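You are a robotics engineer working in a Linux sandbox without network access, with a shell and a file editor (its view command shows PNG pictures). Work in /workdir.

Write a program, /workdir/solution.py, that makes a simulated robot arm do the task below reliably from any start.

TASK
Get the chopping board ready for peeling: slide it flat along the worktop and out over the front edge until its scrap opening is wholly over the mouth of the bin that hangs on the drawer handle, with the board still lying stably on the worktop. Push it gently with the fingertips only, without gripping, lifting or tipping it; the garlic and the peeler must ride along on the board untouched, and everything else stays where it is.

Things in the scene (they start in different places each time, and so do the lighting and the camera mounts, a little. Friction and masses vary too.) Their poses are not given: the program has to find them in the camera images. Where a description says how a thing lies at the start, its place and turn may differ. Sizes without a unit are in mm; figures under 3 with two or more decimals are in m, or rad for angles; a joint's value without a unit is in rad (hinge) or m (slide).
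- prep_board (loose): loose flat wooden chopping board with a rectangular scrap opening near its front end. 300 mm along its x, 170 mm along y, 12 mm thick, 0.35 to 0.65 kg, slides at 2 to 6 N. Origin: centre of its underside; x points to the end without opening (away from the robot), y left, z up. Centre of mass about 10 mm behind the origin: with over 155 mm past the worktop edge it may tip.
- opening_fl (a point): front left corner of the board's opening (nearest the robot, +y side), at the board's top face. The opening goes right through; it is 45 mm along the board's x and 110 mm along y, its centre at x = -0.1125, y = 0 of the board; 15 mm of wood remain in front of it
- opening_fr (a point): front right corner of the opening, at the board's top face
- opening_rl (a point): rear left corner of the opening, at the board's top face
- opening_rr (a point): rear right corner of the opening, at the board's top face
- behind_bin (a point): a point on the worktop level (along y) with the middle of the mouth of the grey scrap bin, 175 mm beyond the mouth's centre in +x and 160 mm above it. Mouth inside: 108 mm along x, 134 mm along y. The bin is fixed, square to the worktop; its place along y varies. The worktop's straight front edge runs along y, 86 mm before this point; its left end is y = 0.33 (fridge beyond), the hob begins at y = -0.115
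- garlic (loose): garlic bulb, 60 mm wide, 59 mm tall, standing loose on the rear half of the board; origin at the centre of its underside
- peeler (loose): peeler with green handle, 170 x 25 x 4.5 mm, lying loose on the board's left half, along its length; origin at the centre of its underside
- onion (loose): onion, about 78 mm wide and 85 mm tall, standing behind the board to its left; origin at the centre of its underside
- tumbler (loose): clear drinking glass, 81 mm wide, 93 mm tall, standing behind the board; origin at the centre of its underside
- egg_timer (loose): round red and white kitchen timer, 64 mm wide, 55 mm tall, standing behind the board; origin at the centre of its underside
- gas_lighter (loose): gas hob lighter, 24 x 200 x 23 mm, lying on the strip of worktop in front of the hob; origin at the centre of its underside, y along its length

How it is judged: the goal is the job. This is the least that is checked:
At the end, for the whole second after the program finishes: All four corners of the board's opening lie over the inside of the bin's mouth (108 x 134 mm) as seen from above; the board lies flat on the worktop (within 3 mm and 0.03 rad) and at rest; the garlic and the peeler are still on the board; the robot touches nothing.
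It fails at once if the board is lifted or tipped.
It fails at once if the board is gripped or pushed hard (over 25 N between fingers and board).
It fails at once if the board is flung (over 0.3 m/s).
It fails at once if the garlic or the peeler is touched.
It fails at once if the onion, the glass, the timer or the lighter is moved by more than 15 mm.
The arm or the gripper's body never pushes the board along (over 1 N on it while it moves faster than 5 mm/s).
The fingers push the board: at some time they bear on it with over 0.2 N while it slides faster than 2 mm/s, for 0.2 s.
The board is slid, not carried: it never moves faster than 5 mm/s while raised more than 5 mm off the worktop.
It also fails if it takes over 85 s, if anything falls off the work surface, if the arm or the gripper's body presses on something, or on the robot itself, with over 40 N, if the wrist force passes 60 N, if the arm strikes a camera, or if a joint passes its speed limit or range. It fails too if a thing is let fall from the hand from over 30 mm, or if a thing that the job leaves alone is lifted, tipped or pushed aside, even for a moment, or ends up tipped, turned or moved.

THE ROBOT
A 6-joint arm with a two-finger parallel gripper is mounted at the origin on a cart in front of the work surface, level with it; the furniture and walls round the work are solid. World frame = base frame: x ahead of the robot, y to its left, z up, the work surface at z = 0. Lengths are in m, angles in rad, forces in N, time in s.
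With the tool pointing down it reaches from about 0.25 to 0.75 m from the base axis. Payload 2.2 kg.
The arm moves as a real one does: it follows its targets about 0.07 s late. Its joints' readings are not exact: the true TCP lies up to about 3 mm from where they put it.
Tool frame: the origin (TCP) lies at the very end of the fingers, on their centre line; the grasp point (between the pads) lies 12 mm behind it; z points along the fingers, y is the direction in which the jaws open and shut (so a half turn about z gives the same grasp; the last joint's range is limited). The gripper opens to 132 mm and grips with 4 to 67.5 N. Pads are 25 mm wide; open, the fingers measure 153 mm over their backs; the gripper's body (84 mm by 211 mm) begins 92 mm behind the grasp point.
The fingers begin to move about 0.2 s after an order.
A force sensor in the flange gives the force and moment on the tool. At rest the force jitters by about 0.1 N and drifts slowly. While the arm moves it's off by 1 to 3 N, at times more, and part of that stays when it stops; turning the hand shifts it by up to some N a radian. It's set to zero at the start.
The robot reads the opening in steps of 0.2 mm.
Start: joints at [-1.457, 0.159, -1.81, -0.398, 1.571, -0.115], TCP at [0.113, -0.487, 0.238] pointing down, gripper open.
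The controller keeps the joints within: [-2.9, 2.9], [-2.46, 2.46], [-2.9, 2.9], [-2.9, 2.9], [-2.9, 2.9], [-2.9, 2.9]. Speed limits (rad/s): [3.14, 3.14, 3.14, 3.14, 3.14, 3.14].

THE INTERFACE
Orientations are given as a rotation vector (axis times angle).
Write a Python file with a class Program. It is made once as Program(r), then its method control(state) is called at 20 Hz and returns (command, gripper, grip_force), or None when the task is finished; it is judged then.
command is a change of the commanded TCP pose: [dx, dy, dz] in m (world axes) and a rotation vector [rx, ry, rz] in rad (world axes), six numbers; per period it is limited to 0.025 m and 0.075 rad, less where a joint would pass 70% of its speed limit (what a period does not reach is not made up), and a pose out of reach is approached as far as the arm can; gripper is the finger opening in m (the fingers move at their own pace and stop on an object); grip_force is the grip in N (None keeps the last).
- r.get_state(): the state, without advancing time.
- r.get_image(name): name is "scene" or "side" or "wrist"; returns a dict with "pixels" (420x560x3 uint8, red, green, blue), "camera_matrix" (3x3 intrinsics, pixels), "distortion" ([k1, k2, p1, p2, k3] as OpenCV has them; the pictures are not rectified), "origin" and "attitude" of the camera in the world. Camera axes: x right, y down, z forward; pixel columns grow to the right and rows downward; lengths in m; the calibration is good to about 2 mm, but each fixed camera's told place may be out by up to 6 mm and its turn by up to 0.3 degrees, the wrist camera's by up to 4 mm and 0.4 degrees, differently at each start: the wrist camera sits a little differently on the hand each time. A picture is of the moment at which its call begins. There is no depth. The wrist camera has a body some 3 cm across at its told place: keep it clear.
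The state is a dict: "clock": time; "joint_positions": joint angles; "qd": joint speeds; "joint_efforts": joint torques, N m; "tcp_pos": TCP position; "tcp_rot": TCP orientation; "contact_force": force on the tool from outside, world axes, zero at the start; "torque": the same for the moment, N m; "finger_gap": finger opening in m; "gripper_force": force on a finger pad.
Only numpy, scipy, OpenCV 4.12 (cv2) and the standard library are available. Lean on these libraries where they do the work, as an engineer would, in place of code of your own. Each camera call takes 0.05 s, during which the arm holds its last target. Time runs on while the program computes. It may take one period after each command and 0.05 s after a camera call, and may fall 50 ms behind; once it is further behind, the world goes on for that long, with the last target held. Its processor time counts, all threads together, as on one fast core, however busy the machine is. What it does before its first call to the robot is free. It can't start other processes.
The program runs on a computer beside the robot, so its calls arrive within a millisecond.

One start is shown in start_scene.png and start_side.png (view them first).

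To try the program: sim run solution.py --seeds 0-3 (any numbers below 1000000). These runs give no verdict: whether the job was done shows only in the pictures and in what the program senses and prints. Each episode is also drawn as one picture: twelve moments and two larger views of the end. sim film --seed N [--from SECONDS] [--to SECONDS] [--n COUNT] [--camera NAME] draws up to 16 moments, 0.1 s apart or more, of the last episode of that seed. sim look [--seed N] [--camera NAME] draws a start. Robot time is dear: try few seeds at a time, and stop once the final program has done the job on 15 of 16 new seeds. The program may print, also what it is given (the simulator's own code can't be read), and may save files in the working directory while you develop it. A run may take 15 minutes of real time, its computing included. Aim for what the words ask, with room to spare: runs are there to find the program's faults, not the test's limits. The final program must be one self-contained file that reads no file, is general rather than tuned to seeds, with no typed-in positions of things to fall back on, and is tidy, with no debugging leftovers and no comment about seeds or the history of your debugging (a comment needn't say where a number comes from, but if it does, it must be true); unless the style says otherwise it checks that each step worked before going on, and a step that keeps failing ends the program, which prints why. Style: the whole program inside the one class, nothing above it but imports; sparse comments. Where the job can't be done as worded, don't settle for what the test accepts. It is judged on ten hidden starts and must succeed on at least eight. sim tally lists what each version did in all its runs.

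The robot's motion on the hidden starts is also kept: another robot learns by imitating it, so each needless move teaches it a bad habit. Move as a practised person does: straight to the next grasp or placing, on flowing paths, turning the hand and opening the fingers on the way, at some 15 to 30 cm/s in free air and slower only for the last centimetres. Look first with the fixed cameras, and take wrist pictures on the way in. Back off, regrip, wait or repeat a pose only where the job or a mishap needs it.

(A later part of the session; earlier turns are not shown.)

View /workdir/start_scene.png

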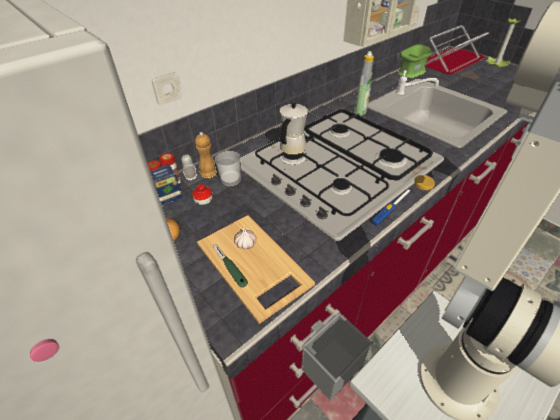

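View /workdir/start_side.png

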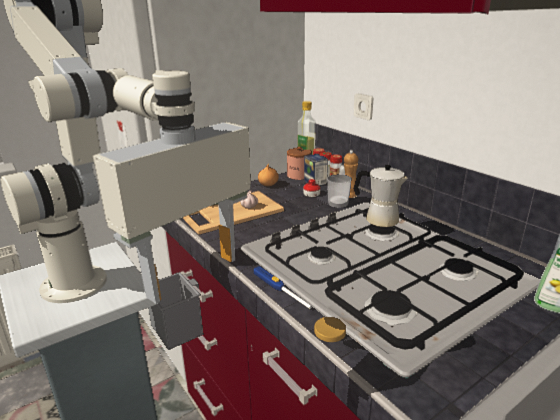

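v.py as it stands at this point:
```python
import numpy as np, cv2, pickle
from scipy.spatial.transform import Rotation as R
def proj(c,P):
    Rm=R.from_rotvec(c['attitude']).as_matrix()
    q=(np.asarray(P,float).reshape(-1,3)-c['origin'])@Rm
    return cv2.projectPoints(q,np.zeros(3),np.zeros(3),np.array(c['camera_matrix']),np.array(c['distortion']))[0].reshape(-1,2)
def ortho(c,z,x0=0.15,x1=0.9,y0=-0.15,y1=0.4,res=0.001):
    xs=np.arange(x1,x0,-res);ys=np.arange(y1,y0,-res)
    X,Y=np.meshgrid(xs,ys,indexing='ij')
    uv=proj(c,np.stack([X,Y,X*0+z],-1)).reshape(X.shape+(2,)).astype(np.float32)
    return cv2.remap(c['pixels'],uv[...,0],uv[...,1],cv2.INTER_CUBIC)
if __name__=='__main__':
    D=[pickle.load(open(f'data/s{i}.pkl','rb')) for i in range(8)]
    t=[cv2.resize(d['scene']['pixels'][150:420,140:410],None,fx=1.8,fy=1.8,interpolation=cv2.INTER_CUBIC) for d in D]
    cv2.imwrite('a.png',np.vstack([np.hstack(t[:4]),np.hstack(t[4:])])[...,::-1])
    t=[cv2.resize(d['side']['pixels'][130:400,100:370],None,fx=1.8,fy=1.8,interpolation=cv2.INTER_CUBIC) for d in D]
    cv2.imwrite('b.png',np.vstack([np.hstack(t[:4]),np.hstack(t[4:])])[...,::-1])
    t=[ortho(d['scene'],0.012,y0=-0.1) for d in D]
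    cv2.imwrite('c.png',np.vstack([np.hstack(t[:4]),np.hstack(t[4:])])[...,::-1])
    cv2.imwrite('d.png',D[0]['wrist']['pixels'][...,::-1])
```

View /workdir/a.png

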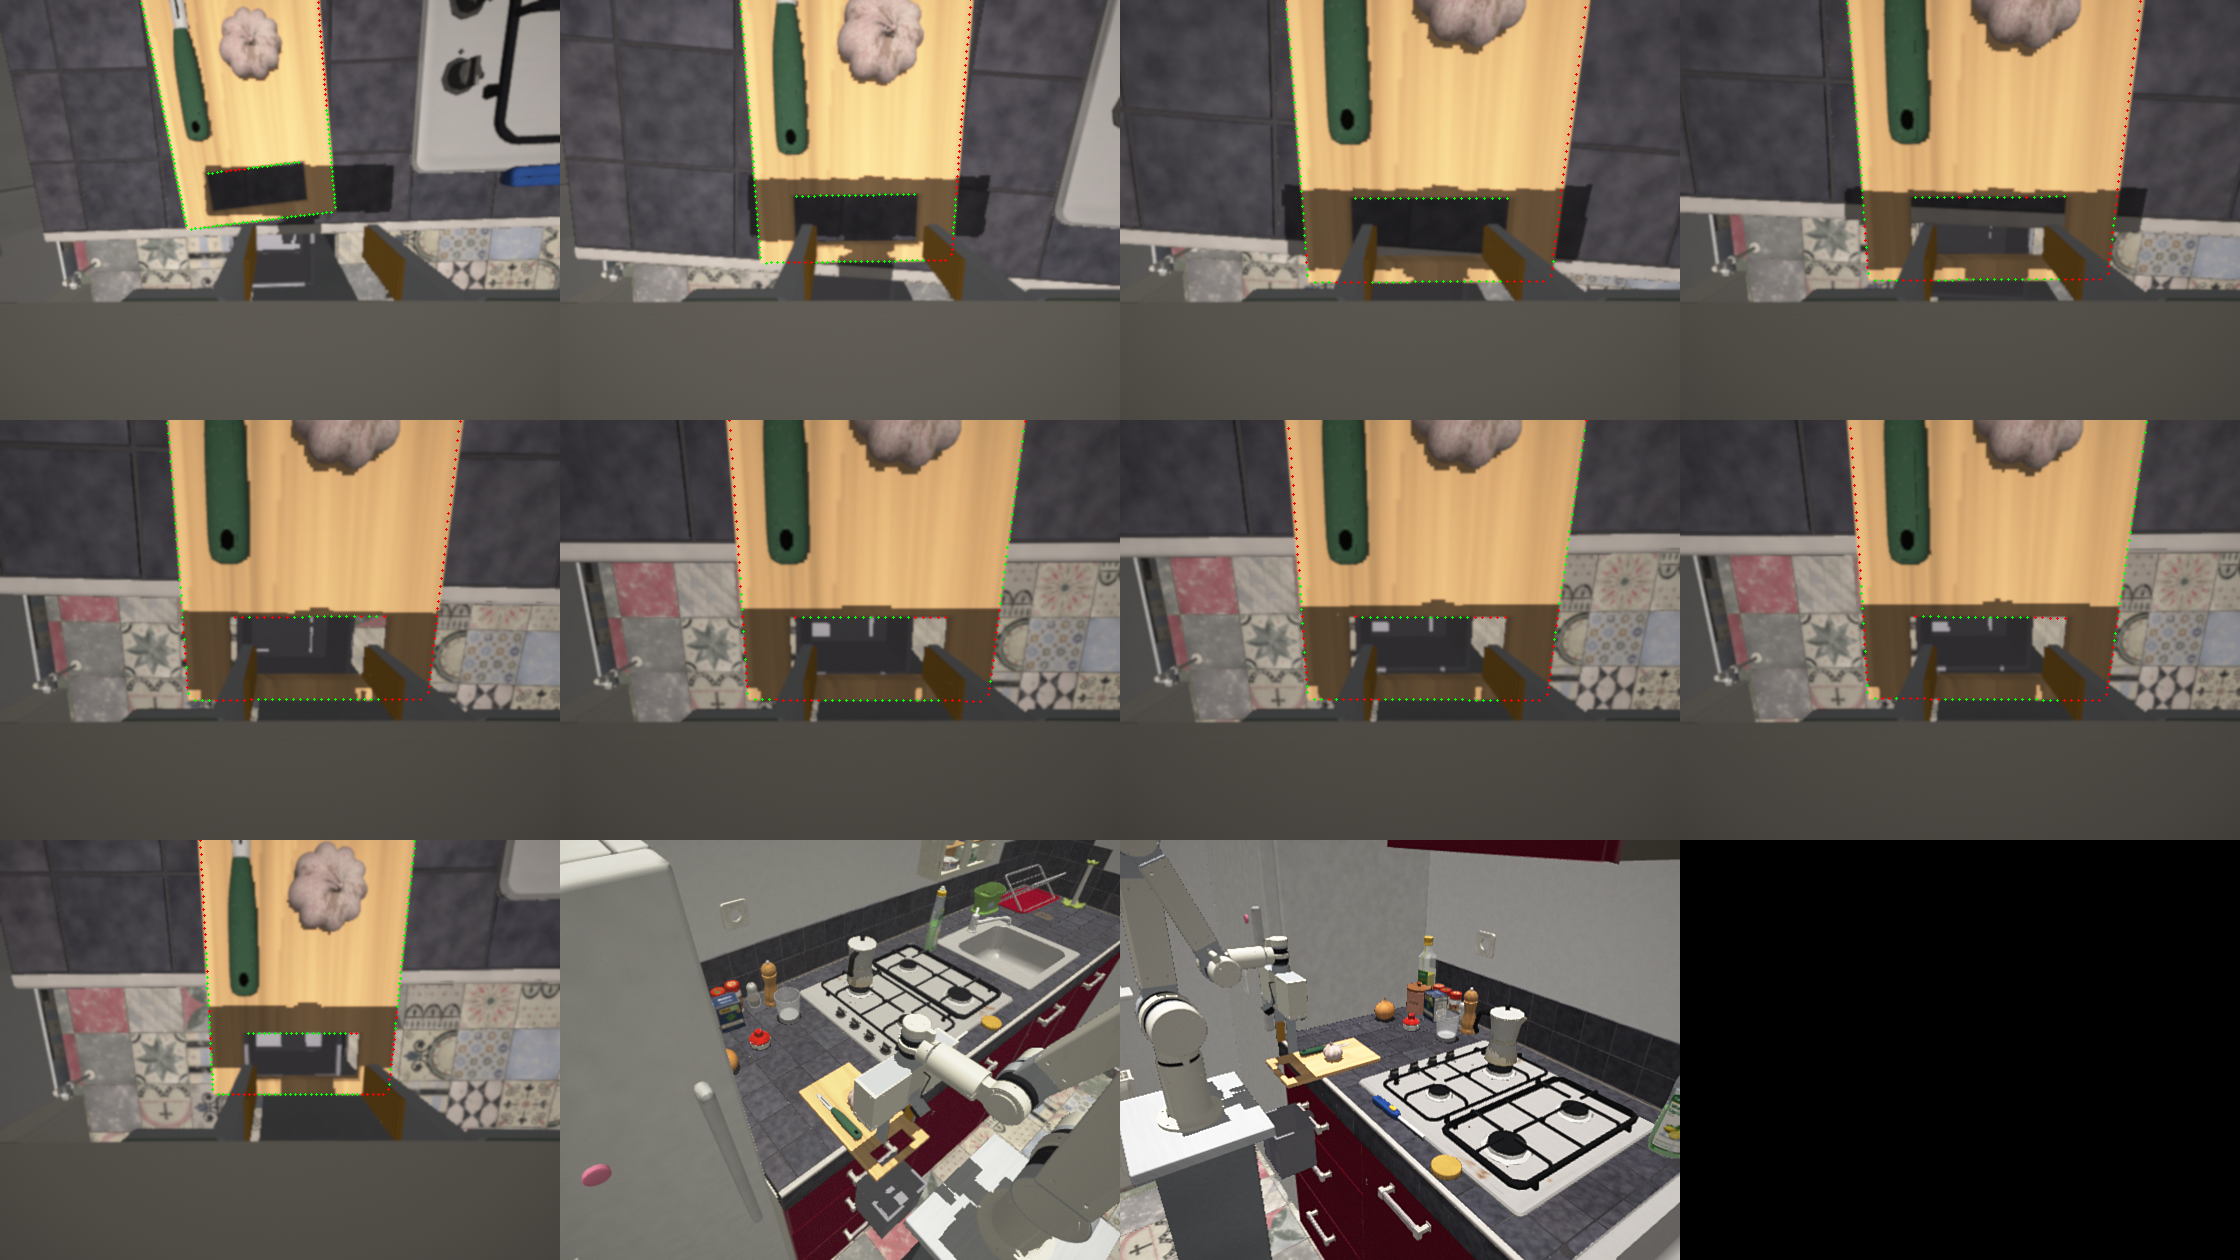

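```bash
cd /workdir; cat > kin.py <<'E'
from v import *
import sys
from scipy.optimize import least_squares
np.set_printoptions(precision=4,suppress=True,linewidth=200)
d=pickle.load(open(f'data/r438846.pkl','rb'))
Q=np.array([s['joint_positions'] for s,_ in d['log']]);P=np.array([s['tcp_pos'] for s,_ in d['log']]);S=np.array([s for _,s in d['log']]);T=np.array([s['clock'] for s,_ in d['log']])
def fk(k,Q):
    a=Q[...,1];b=a-Q[...,2];c=b+Q[...,3]
    r=k[0]*np.sin(a)+k[1]*np.sin(b)+k[2]*np.sin(c)+k[3]*np.cos(c)
    z=k[4]+k[0]*np.cos(a)+k[1]*np.cos(b)+k[2]*np.cos(c)-k[3]*np.sin(c)
    o=k[5]+k[3]*(Q[...,4]-np.pi/2)*k[6]
    return np.stack([r*np.cos(Q[...,0])-o*np.sin(Q[...,0]),r*np.sin(Q[...,0])+o*np.cos(Q[...,0]),z],-1)
f=least_squares(lambda k:(fk(k,Q)-P).ravel(),[.4,.4,.15,.3,.2,.05,0]);k=f.x
if __name__=='__main__':
  print(k,np.abs(f.fun).max())
  for i in range(1,len(Q)-25):
    s=S[i-1]
    q=least_squares(lambda q:np.r_[fk(k,np.r_[q,np.pi/2,0])-s[[0,1,3]],q[1]-q[2]+q[3]-np.pi/2],Q[i,:4]).x
    st=d['log'][i][0]
    if i%2==0 or i>68: print(f'{T[i]:.2f}',q,((q-Q[i,:4])*1e3).round(1),st['qd'][:4].round(3),st['joint_efforts'][:4].round(1),round((P[i,2]-s[3])*1e3,1))
E
python3 kin.py
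```

```text
[0.3709 0.2933 0.1677 0.2614 0.2472 0.0572 1.    ] 7.301500537758299e-07
0.20 [-1.4509  0.1486 -1.825  -0.4029] [  5.7  -8.8 -14.2  -5.6] [ 0.002 -0.078 -0.024 -0.022] [  7.  -33.6   4.1  -4.8] 1.0
0.30 [-1.4387  0.1282 -1.8493 -0.4068] [ 12.5 -15.6 -25.1  -4.5] [ 0.105 -0.195 -0.246 -0.049] [  8.2 -33.4   2.5  -4.4] 2.6
0.40 [-1.4189  0.0967 -1.8858 -0.4117] [ 17.2 -22.1 -29.6  -4.7] [ 0.192 -0.305 -0.374 -0.046] [  8.  -33.6   4.3  -4.6] 1.6
0.50 [-1.3902  0.0544 -1.9326 -0.4162] [ 22.8 -28.8 -35.4  -4.5] [ 0.273 -0.406 -0.452 -0.049] [  8.6 -33.8   3.7  -4.6] 1.4
0.60 [-1.3525  0.0044 -1.9852 -0.4188] [ 28.6 -33.3 -38.5  -3. ] [ 0.364 -0.496 -0.526 -0.027] [  8.7 -31.4   4.3  -4.5] 1.5
0.70 [-1.3106 -0.0449 -2.034  -0.4183] [ 31.2 -31.8 -35.3  -1.4] [ 0.416 -0.505 -0.503 -0.001] [  8.  -26.8   5.8  -4.6] 1.6
0.80 [-1.2648 -0.0922 -2.0785 -0.4154] [ 33.7 -29.8 -32.1   1.5] [ 0.452 -0.481 -0.452 -0.001] [  8.3 -25.    5.8  -3.6] 2.1
0.90 [-1.2146 -0.1372 -2.1187 -0.4106] [ 36.7 -27.9 -29.4   6.3] [ 0.493 -0.457 -0.408 -0.   ] [  8.5 -23.5   5.9  -1.9] 3.0
1.00 [-1.16   -0.1792 -2.1548 -0.4048] [ 39.9 -25.5 -26.8   9.6] [ 0.537 -0.429 -0.367  0.059] [  8.8 -21.7   5.9  -1.4] 3.8
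1.10 [-1.1005 -0.2174 -2.187  -0.3988] [ 43.2 -22.7 -24.2   9.4] [ 0.585 -0.39  -0.328  0.063] [  9.1 -20.    6.1  -1.5] 4.0
1.20 [-1.0362 -0.251  -2.2155 -0.3937] [ 46.7 -19.3 -21.7   8.7] [ 0.632 -0.349 -0.29   0.054] [  9.3 -18.2   6.2  -1.5] 4.3
1.30 [-0.9672 -0.2791 -2.2406 -0.3907] [ 50.  -15.2 -19.5   7.2] [ 0.681 -0.293 -0.256  0.034] [  9.6 -16.5   6.3  -1.5] 4.6
1.40 [-0.8937 -0.3007 -2.2626 -0.3911] [ 53.1 -10.6 -17.5   4.9] [ 0.727 -0.232 -0.226  0.001] [  9.8 -14.7   6.4  -1.6] 5.0
1.50 [-0.8162 -0.3151 -2.2818 -0.396 ] [ 55.9  -5.3 -15.7   0. ] [ 0.767 -0.159 -0.196 -0.   ] [  9.8 -12.9   6.3  -2.8] 5.2
1.60 [-0.7357 -0.3213 -2.2986 -0.4065] [ 58.    0.6 -14.   -9.4] [ 0.8   -0.078 -0.175 -0.07 ] [  9.8 -11.6   6.6  -5.1] 4.7
1.70 [-0.6532 -0.3187 -2.3131 -0.4236] [ 59.3   6.9 -12.5 -14. ] [ 0.821  0.004 -0.148 -0.161] [ 9.8 -9.2  6.4 -4.8] 5.3
1.80 [-0.5699 -0.3068 -2.3257 -0.4481] [ 59.8  18.2 -11.1 -19. ] [ 0.832  0.038 -0.128 -0.24 ] [ 9.6 12.7  6.4 -4.9] 7.4
1.90 [-0.4871 -0.2854 -2.3366 -0.4804] [ 59.3  28.3 -10.1 -24. ] [ 0.831  0.184 -0.114 -0.31 ] [ 9.4 13.3  6.2 -5. ] 9.4
2.00 [-0.4063 -0.2543 -2.3461 -0.5209] [ 57.8  35.4  -9.  -29.5] [ 0.813  0.291 -0.097 -0.391] [ 9.1 13.   6.2 -5.1] 10.4
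2.10 [-0.3287 -0.2136 -2.3542 -0.5698] [ 55.5  42.1  -8.  -35.1] [ 0.783  0.388 -0.084 -0.477] [ 8.7 13.3  6.  -5.1] 11.5
2.20 [-0.2555 -0.1632 -2.3614 -0.6273] [ 52.3  48.8  -7.3 -40.7] [ 0.741  0.484 -0.074 -0.563] [ 8.3 13.7  5.7 -5.2] 12.8
2.30 [-0.1879 -0.1034 -2.368  -0.6938] [ 48.4  55.5  -6.8 -46.5] [ 0.689  0.581 -0.068 -0.654] [ 7.9 13.9  5.3 -5.2] 14.4
2.40 [-0.1268 -0.0341 -2.3746 -0.7696] [ 43.7  62.   -6.7 -52.6] [ 0.624  0.675 -0.065 -0.747] [ 7.3 13.8  4.8 -5.3] 16.2
2.50 [-0.076   0.0404 -2.3815 -0.8511] [ 36.4  65.1  -6.7 -55.7] [ 0.531  0.742 -0.071 -0.808] [ 6.1 11.1  4.3 -5.3] 17.4
2.60 [-0.0363  0.1162 -2.3888 -0.9342] [ 28.6  65.4  -6.8 -56.6] [ 0.418  0.761 -0.075 -0.829] [ 5.6  8.5  3.8 -5.3] 17.9
2.75 [-0.0076  0.189  -2.3995 -1.0177] [ 19.9  60.   -8.1 -54.8] [ 0.237  0.542 -0.077 -0.777] [ 8.  23.8  2.2 -5.7] 16.8
2.85 [ 0.0134  0.2602 -2.4085 -1.098 ] [ 16.4  63.6  -7.8 -53.5] [ 0.223  0.735 -0.102 -0.798] [ 5.4  6.5  2.5 -5.1] 18.6
2.95 [ 0.0278  0.3271 -2.4165 -1.1728] [ 11.9  58.6  -6.2 -50.4] [ 0.156  0.691 -0.086 -0.757] [ 5.1  1.6  2.5 -5.2] 16.7
3.05 [ 0.0372  0.3878 -2.4233 -1.2403] [  8.4  53.6  -5.2 -45.3] [ 0.102  0.623 -0.071 -0.689] [ 5.  -0.2  1.8 -5. ] 15.4
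3.20 [ 0.0428  0.4412 -2.4287 -1.2992] [  4.7  34.5  -2.5 -29.4] [ 0.027  0.239 -0.028 -0.267] [ 5.9  0.2  1.6 -6.1] 9.7
3.30 [ 0.0459  0.4866 -2.4329 -1.3487] [  4.4  43.5  -3.4 -32. ] [ 0.032  0.452 -0.04  -0.51 ] [ 5.2  2.5  0.2 -4.7] 13.1
3.40 [ 0.0475  0.5234 -2.436  -1.3886] [  3.4  36.5  -2.4 -26.4] [ 0.019  0.399 -0.038 -0.409] [ 5.2 -5.8  0.6 -4.9] 11.0
3.50 [ 0.0482  0.5513 -2.4382 -1.4187] [  2.8  29.6  -1.5 -20. ] [ 0.008  0.298 -0.024 -0.319] [ 5.3 -6.9  0.3 -4.8] 9.0
3.60 [ 0.0484  0.5702 -2.4395 -1.4389] [  2.5  22.3  -0.8 -12.7] [ 0.005  0.23  -0.021 -0.229] [ 5.4 -6.7 -0.2 -4.6] 7.1
3.65 [ 0.0484  0.5757 -2.4399 -1.4447] [ 2.2 17.3 -0.2 -8.5] [ 0.005  0.187 -0.019 -0.166] [ 5.4 -8.7 -0.2 -4.6] 5.6
3.70 [ 0.0484  0.5804 -2.4402 -1.4497] [ 2.  13.8  0.4 -6.4] [ 0.004  0.141 -0.014 -0.123] [ 5.4 -8.4 -0.2 -4.7] 4.5
3.75 [ 0.0484  0.5817 -2.4403 -1.4512] [ 1.8  9.1  0.9 -2.5] [ 0.003  0.099 -0.009 -0.083] [ 5.4 -9.9 -0.2 -4.6] 3.1
3.80 [ 0.0482  0.581  -2.4454 -1.4556] [ 1.5  4.8 -3.6 -3.8] [ 0.     0.043 -0.027 -0.061] [  5.3 -11.   -2.1  -4.8] 2.0
3.85 [ 0.048   0.5803 -2.4505 -1.46  ] [ 1.3  3.1 -5.8 -4.4] [ 0.    -0.002 -0.088 -0.087] [ 5.3 -9.  -2.3 -4.7] 1.7
3.90 [ 0.0479  0.5796 -2.4556 -1.4644] [ 1.1  2.5 -5.8 -4.1] [-0.    -0.    -0.114 -0.091] [  5.1 -10.6  -1.4  -4.6] 1.5
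3.95 [ 0.0477  0.5789 -2.4608 -1.4689] [ 0.9  1.8 -5.1 -4.2] [ 0.    -0.001 -0.117 -0.086] [  4.9 -12.2  -0.7  -4.7] 1.0
4.00 [ 0.0474  0.5781 -2.4668 -1.4742] [ 0.6  1.  -5.5 -5. ] [ 0.001 -0.001 -0.114 -0.094] [  4.6 -14.   -1.   -4.8] 0.6
4.05 [ 0.0473  0.5775 -2.4719 -1.4787] [ 0.5  0.4 -4.8 -4.5] [-0.    -0.    -0.116 -0.102] [  4.3 -16.   -0.8  -4.7] 0.3
4.10 [ 0.0471  0.5769 -2.4771 -1.4832] [ 0.3 -0.2 -4.6 -3.5] [ 0.004  0.003 -0.102 -0.114] [  4.  -18.1  -1.7  -4.1] 0.3
4.15 [ 0.0469  0.5763 -2.4825 -1.488 ] [ 0.2 -0.7 -5.4 -3. ] [ 0.002 -0.003 -0.094 -0.107] [  3.7 -20.5  -2.4  -3.9] 0.3
4.20 [ 0.0468  0.5757 -2.4885 -1.4934] [ 0.  -1.3 -6.5 -2.9] [-0.     0.001 -0.102 -0.114] [  3.3 -23.3  -3.3  -3.6] 0.2
4.25 [ 0.0466  0.5751 -2.4952 -1.4995] [-0.2 -2.  -7.7 -3.3] [-0.001 -0.001 -0.121 -0.112] [  2.8 -26.4  -3.8  -3.3] 0.1
4.30 [ 0.0464  0.5744 -2.5027 -1.5063] [-0.4 -2.5 -8.7 -4.7] [ 0.001 -0.012 -0.143 -0.107] [  2.3 -27.8  -3.9  -3.5] -0.1
4.35 [ 0.0462  0.5737 -2.5112 -1.5141] [-0.6 -2.2 -9.5 -6.5] [ 0.002 -0.023 -0.163 -0.129] [  1.7 -26.9  -3.7  -3.7] -0.2
4.40 [ 0.0459  0.573  -2.5206 -1.5228] [ -0.8  -1.6 -10.2  -8.5] [-0.001 -0.025 -0.184 -0.143] [  1.  -26.8  -3.5  -4. ] -0.2
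4.45 [ 0.0457  0.5724 -2.5309 -1.5325] [ -1.1  -1.  -10.9 -10.6] [-0.001 -0.023 -0.202 -0.166] [  0.3 -27.   -3.3  -4.3] -0.2
4.50 [ 0.0454  0.5719 -2.5423 -1.5434] [ -1.4  -0.4 -11.7 -12.6] [-0.001 -0.022 -0.219 -0.191] [ -0.6 -27.2  -3.1  -4.6] -0.2
4.55 [ 0.045   0.5715 -2.5546 -1.5553] [ -1.8   0.2 -12.7 -14.4] [-0.    -0.017 -0.236 -0.22 ] [ -1.6 -27.4  -3.   -4.8] -0.2
4.60 [ 0.0447  0.5714 -2.568  -1.5685] [ -2.1   0.8 -13.9 -15.8] [-0.    -0.014 -0.253 -0.251] [ -2.7 -27.1  -3.2  -4.8] 0.0
4.65 [ 0.0443  0.5715 -2.5824 -1.5831] [ -2.5   1.5 -15.3 -17.2] [-0.001 -0.01  -0.271 -0.278] [ -3.9 -26.7  -3.5  -4.7] 0.2
4.75 [ 0.0437  0.5719 -2.5958 -1.5969] [ -3.1   2.5  -8.1 -11.3] [-0.    -0.001 -0.11  -0.129] [ -6.  -25.7  -2.8  -4.7] 0.3
4.80 [ 0.0431  0.5726 -2.611  -1.6128] [ -3.4   3.4 -15.9 -17.8] [-0.016 -0.    -0.2   -0.263] [ -6.  -24.6  -6.8  -5. ] 0.7
4.85 [ 0.0425  0.574  -2.6273 -1.6305] [ -3.    4.7 -19.6 -20.2] [-0.021 -0.    -0.299 -0.33 ] [ -5.5 -21.4  -5.9  -4.7] 1.3
4.90 [ 0.0419  0.5758 -2.644  -1.649 ] [ -2.6   6.5 -20.1 -21.8] [-0.019 -0.001 -0.341 -0.347] [ -5.4 -16.8  -4.2  -4.8] 1.6
4.95 [ 0.0413  0.5783 -2.661  -1.6685] [ -2.3   9.  -19.8 -23.3] [-0.015 -0.001 -0.347 -0.368] [ -5.3 -10.7  -3.6  -4.9] 2.0
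5.00 [ 0.0407  0.5814 -2.6782 -1.6888] [ -2.2  12.2 -19.7 -24.6] [-0.014 -0.    -0.345 -0.394] [-5.4 -2.9 -3.7 -4.9] 2.7
5.05 [ 0.0401  0.5854 -2.6955 -1.7101] [ -2.2  15.3 -19.9 -25.6] [-0.013  0.035 -0.341 -0.413] [-5.4 -0.9 -4.1 -4.8] 3.5
5.15 [ 0.0387  0.5902 -2.7132 -1.7325] [ -2.4  15.6 -12.4 -19.3] [-0.015  0.05  -0.132 -0.211] [-6.1  0.3 -4.5 -5. ] 3.4
5.20 [ 0.0376  0.5959 -2.731  -1.7561] [ -2.5  17.5 -20.8 -27.1] [-0.024  0.096 -0.254 -0.4  ] [-5.7 -0.2 -8.9 -5.1] 3.6
5.25 [ 0.0366  0.6027 -2.7489 -1.7808] [ -2.2  18.8 -23.1 -29.8] [-0.026  0.122 -0.353 -0.475] [-5.4 -0.9 -6.7 -4.7] 3.6
5.30 [ 0.0357  0.6107 -2.767  -1.8069] [ -1.9  20.2 -22.8 -31. ] [-0.022  0.142 -0.372 -0.512] [-5.3 -0.  -5.5 -4.4] 3.6
5.35 [ 0.0348  0.62   -2.7851 -1.8344] [ -1.8  22.  -22.4 -32.4] [-0.02   0.163 -0.368 -0.531] [-5.4  0.7 -5.5 -4.4] 3.6
5.40 [ 0.034   0.6303 -2.8027 -1.8622] [ -1.6  23.5 -21.7 -33.1] [-0.02   0.187 -0.36  -0.547] [-5.4  1.  -5.6 -4.3] 3.6
5.45 [ 0.0332  0.6416 -2.8195 -1.8903] [ -1.5  24.8 -20.7 -33.5] [-0.017  0.209 -0.348 -0.56 ] [-5.4  1.1 -5.7 -4.3] 3.6
5.55 [ 0.0325  0.6539 -2.8359 -1.9189] [ -1.   20.4 -12.  -24.7] [-0.009  0.12  -0.135 -0.232] [-5.5  1.9 -6.  -5.3] 2.7
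5.60 [ 0.0318  0.667  -2.8515 -1.9477] [ -1.1  25.5 -18.6 -34.3] [-0.014  0.202 -0.237 -0.496] [-5.6  5.4 -9.7 -5.3] 2.9
5.65 [ 0.0311  0.6809 -2.8663 -1.9764] [ -1.1  27.6 -19.4 -35.9] [-0.014  0.264 -0.309 -0.571] [-5.5  2.5 -7.6 -4.9] 3.1
5.70 [ 0.0305  0.6955 -2.8804 -2.0051] [ -1.   28.3 -17.9 -35.5] [-0.014  0.287 -0.309 -0.586] [-5.4  1.3 -6.3 -4.6] 3.0
5.75 [ 0.0299  0.7106 -2.8938 -2.0336] [ -0.9  28.8 -16.3 -34.7] [-0.012  0.299 -0.286 -0.583] [-5.4  1.2 -6.4 -4.4] 3.0
5.80 [ 0.0294  0.7261 -2.9065 -2.0618] [ -0.9  30.1 -15.8 -36. ] [-0.005  0.229 -0.218 -0.404] [ -4.6 -14.4  -3.6  -2.4] 2.9
5.85 [ 0.0289  0.7419 -2.9183 -2.0894] [ -1.4  39.3 -20.2 -54. ] [-0.     0.033 -0.082 -0.001] [ -3.  -17.7  -3.1  -2.6] 2.4
5.95 [ 0.0287  0.7575 -2.9292 -2.1159] [ -1.6  54.9 -30.3 -82. ] [-0.001 -0.007 -0.002  0.029] [ -1.4 -27.8  -5.3  -0.1] 2.1
6.00 [ 0.0284  0.7729 -2.9393 -2.1415] [  -1.9   72.5  -40.4 -112.1] [ 0.    -0.076  0.001  0.144] [  0.9 -29.   -5.2  -0.1] 1.9
6.05 [ 0.0281  0.7879 -2.9486 -2.1657] [  -2.2   92.2  -49.7 -144.3] [-0.    -0.104  0.001  0.174] [  2.9 -26.4  -5.1  -0.7] 1.9
6.10 [ 0.0278  0.8021 -2.9568 -2.1881] [  -2.4  111.7  -57.9 -175.3] [-0.    -0.106 -0.001  0.154] [  4.7 -25.6  -5.1  -1.5] 1.9
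6.15 [ 0.0276  0.8151 -2.9641 -2.2084] [  -2.7  129.7  -65.2 -202.2] [-0.001 -0.095 -0.     0.109] [  6.6 -25.   -5.1  -1.4] 2.2
```

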